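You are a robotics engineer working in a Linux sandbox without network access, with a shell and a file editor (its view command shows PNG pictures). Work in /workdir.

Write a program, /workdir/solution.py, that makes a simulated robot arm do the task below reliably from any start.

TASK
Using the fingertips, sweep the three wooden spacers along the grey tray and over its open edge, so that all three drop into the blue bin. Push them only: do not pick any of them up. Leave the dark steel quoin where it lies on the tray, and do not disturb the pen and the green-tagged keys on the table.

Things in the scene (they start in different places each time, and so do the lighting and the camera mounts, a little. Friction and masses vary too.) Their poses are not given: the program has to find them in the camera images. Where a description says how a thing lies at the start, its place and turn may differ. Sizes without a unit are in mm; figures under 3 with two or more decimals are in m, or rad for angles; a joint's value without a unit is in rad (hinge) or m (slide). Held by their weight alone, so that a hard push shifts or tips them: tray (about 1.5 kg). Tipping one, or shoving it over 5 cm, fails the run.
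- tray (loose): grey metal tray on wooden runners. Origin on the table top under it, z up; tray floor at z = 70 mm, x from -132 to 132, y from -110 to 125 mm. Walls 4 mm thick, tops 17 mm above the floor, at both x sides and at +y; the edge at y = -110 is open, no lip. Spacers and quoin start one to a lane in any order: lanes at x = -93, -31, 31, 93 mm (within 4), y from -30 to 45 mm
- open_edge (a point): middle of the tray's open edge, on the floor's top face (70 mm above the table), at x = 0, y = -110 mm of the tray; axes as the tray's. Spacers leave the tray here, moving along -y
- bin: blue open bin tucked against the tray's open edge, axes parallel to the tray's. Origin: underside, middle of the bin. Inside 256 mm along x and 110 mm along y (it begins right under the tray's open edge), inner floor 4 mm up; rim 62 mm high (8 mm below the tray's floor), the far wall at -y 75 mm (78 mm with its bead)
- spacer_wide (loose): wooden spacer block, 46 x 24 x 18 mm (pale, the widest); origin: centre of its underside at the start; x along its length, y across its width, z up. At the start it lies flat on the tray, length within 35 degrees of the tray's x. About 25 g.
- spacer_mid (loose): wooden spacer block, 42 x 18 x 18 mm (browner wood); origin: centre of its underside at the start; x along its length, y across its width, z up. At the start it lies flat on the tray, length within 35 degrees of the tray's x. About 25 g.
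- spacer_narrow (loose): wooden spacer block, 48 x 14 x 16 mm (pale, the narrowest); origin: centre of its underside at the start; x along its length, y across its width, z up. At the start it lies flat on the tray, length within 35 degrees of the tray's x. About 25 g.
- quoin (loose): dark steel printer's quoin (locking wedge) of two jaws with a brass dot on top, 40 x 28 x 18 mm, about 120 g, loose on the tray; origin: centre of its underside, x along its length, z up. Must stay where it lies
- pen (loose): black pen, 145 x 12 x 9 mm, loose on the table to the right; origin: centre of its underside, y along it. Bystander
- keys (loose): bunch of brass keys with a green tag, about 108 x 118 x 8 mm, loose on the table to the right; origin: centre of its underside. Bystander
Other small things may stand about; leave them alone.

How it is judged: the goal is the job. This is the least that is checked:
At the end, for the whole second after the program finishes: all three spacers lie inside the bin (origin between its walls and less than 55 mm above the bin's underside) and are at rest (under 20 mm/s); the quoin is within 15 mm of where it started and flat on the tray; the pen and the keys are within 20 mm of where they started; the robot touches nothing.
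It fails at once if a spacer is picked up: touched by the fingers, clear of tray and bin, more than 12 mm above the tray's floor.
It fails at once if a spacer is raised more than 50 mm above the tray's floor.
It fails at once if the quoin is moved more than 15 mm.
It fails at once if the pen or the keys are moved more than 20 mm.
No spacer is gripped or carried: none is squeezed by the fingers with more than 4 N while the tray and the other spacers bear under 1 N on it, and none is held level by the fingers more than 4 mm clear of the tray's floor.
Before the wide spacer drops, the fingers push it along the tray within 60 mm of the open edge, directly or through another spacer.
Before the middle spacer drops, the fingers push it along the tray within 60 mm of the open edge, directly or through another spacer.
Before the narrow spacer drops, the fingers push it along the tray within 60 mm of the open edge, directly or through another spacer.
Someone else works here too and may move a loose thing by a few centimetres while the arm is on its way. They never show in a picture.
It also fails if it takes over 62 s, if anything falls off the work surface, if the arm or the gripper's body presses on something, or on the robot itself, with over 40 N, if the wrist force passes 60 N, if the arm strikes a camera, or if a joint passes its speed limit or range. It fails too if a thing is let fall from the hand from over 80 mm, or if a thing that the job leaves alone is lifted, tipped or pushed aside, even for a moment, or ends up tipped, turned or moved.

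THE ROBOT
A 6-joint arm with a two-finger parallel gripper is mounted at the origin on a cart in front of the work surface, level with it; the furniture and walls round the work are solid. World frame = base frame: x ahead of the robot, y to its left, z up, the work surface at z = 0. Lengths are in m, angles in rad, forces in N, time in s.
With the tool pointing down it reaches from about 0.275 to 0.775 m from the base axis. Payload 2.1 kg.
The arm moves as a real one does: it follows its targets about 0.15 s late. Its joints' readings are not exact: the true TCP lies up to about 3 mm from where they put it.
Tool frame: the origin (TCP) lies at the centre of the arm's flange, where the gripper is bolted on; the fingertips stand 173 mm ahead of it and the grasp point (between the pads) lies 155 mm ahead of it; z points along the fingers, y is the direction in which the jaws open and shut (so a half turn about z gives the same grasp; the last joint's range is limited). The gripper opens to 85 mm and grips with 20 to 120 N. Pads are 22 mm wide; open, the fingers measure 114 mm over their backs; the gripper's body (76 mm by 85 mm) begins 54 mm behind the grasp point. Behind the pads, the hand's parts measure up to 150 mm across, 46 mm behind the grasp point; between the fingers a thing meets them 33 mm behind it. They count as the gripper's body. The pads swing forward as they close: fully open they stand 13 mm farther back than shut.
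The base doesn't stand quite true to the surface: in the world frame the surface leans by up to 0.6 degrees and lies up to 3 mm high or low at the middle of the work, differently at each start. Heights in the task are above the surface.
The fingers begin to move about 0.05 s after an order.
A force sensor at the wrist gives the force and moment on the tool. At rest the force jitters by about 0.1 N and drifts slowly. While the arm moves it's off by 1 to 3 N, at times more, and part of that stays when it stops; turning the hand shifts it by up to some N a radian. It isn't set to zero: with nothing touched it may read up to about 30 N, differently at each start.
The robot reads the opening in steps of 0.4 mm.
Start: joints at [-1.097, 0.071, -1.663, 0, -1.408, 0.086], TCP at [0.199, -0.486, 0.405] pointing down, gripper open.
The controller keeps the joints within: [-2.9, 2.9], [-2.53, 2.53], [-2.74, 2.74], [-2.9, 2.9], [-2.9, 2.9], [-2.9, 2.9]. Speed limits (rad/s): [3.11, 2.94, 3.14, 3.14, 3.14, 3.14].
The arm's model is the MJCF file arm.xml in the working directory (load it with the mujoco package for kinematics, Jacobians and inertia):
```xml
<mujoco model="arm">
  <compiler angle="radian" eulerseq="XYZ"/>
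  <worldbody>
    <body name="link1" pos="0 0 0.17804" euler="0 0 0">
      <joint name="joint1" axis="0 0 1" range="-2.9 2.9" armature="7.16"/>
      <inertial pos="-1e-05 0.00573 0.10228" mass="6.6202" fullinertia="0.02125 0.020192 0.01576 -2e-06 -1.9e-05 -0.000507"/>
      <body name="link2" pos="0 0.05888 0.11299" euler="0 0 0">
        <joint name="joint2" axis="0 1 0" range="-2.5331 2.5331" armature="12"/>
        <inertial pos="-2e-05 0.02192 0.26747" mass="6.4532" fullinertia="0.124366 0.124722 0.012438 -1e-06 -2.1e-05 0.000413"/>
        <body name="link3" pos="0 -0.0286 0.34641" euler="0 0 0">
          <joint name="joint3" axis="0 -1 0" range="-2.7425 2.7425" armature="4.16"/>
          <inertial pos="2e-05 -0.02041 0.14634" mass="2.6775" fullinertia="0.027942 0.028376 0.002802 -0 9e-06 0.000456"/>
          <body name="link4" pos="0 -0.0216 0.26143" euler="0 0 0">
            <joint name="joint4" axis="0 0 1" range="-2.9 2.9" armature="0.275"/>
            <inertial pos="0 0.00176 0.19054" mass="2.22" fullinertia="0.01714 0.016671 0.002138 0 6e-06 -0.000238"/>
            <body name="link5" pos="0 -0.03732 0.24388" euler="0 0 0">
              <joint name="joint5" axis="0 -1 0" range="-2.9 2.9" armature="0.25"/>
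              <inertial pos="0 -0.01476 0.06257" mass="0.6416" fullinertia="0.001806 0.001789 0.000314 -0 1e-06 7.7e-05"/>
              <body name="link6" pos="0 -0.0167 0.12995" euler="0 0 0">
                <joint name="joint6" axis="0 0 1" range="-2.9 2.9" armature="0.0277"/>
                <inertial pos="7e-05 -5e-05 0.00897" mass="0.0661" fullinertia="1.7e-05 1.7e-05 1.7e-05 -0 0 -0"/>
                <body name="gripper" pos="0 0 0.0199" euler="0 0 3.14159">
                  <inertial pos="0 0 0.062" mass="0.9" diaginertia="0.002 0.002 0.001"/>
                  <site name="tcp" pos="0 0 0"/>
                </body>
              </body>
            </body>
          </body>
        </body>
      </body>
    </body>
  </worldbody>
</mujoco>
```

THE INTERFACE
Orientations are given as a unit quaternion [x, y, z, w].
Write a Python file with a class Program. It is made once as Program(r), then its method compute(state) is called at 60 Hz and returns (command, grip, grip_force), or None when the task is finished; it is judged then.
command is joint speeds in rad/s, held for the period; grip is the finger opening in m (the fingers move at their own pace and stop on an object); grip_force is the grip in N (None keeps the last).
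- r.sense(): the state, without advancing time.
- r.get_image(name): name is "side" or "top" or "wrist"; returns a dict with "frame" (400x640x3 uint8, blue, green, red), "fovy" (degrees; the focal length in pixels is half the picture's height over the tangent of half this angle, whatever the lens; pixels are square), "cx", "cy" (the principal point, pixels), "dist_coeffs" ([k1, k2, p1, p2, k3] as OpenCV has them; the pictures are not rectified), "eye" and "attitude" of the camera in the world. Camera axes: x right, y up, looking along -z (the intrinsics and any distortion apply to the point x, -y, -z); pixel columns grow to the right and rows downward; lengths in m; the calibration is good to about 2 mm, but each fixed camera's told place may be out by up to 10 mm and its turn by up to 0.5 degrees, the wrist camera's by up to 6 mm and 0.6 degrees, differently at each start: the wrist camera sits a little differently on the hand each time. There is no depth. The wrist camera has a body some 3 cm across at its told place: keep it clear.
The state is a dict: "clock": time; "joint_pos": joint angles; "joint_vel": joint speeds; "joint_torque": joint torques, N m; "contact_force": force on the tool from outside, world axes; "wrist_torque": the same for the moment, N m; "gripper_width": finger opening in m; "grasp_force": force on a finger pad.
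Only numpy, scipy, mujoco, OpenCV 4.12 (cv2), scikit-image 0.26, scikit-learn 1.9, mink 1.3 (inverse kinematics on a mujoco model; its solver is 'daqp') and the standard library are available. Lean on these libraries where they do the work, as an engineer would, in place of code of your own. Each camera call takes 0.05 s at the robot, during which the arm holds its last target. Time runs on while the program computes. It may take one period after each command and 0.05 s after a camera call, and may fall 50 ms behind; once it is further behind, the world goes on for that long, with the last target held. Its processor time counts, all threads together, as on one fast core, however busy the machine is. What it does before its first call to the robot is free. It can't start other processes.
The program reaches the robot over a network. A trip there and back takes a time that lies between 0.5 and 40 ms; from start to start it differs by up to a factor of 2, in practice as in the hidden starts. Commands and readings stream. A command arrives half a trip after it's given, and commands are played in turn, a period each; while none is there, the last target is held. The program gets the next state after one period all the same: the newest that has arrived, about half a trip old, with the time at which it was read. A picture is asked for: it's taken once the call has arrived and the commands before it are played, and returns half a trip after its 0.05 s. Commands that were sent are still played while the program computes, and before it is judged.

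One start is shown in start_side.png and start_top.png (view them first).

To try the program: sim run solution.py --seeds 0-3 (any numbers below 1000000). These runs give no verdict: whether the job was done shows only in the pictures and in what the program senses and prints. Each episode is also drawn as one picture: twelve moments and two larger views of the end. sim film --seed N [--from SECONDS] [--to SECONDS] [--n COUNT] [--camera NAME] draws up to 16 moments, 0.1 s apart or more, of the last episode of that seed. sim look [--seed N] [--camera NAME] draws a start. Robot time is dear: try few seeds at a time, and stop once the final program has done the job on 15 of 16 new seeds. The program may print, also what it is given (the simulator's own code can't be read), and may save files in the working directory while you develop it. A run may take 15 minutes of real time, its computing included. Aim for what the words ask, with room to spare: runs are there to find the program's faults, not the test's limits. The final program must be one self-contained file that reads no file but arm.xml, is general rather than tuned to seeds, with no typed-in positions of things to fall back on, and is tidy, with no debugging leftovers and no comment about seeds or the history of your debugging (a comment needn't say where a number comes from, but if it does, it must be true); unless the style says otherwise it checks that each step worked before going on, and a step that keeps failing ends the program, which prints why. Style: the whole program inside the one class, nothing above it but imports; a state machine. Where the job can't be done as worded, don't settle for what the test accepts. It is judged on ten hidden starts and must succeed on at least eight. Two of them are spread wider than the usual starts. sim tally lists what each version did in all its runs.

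View /workdir/start_side.png

View /workdir/start_top.png

```bash
cd /workdir; ls -la; sim --help; sim run --help; sim look --help; sim film --help; nproc
```

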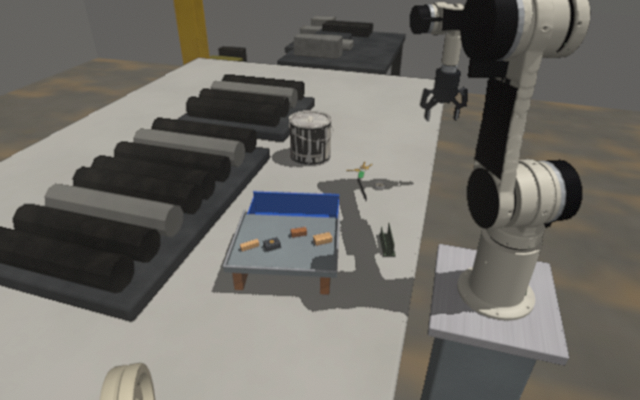

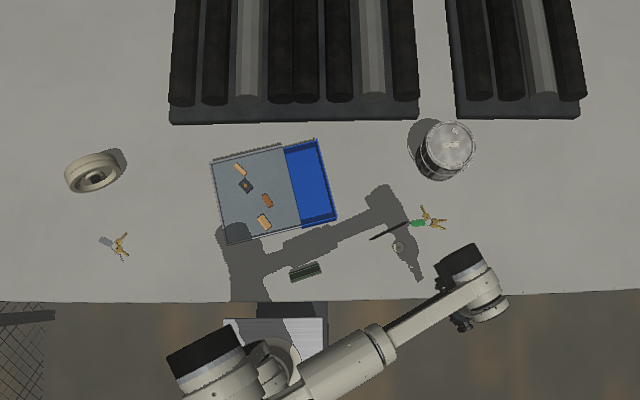

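```text
total 632
drwxr-xr-x  3 agent agent   4096 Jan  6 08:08 .
drwxr-xr-x 23 root  root    4096 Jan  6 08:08 ..
-rw-r--r--  1 agent agent   2069 Jan  1  1970 arm.xml
drwxr-xr-x  2 agent agent   4096 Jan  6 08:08 pics
-rw-r--r--  1 agent agent 311687 Jan  1  1970 start_side.png
-rw-r--r--  1 agent agent 313330 Jan  1  1970 start_top.png
usage: sim [-h] {run,look,film,tally} ...

positional arguments:
  {run,look,film,tally}

options:
  -h, --help            show this help message and exit
usage: sim run [-h] [--seeds SEEDS] [--film] program

positional arguments:
  program

options:
  -h, --help     show this help message and exit
  --seeds SEEDS
  --film
usage: sim look [-h] [--seed SEED] [--camera CAMERA]

options:
  -h, --help       show this help message and exit
  --seed SEED
  --camera CAMERA
usage: sim film [-h] [--seed SEED] [--from START] [--to STOP] [--n N]
                [--camera CAMERA]

options:
  -h, --help       show this help message and exit
  --seed SEED
  --from START
  --to STOP
  --n N
  --camera CAMERA
4
```

```bash
cd /workdir; for s in 0 1 2 3 4 5; do sim look --seed $s --camera top; done; sim look --seed 0 --camera wrist; sim look --seed 0; ls pics; sim tally
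```

```text
picture: /workdir/pics/look_1.png
picture: /workdir/pics/look_2.png
picture: /workdir/pics/look_3.png
picture: /workdir/pics/look_4.png
picture: /workdir/pics/look_5.png
picture: /workdir/pics/look_6.png
picture: /workdir/pics/look_7.png
picture: /workdir/pics/look_8.png
look_1.png
look_2.png
look_3.png
look_4.png
look_5.png
look_6.png
look_7.png
look_8.png
no runs yet
```

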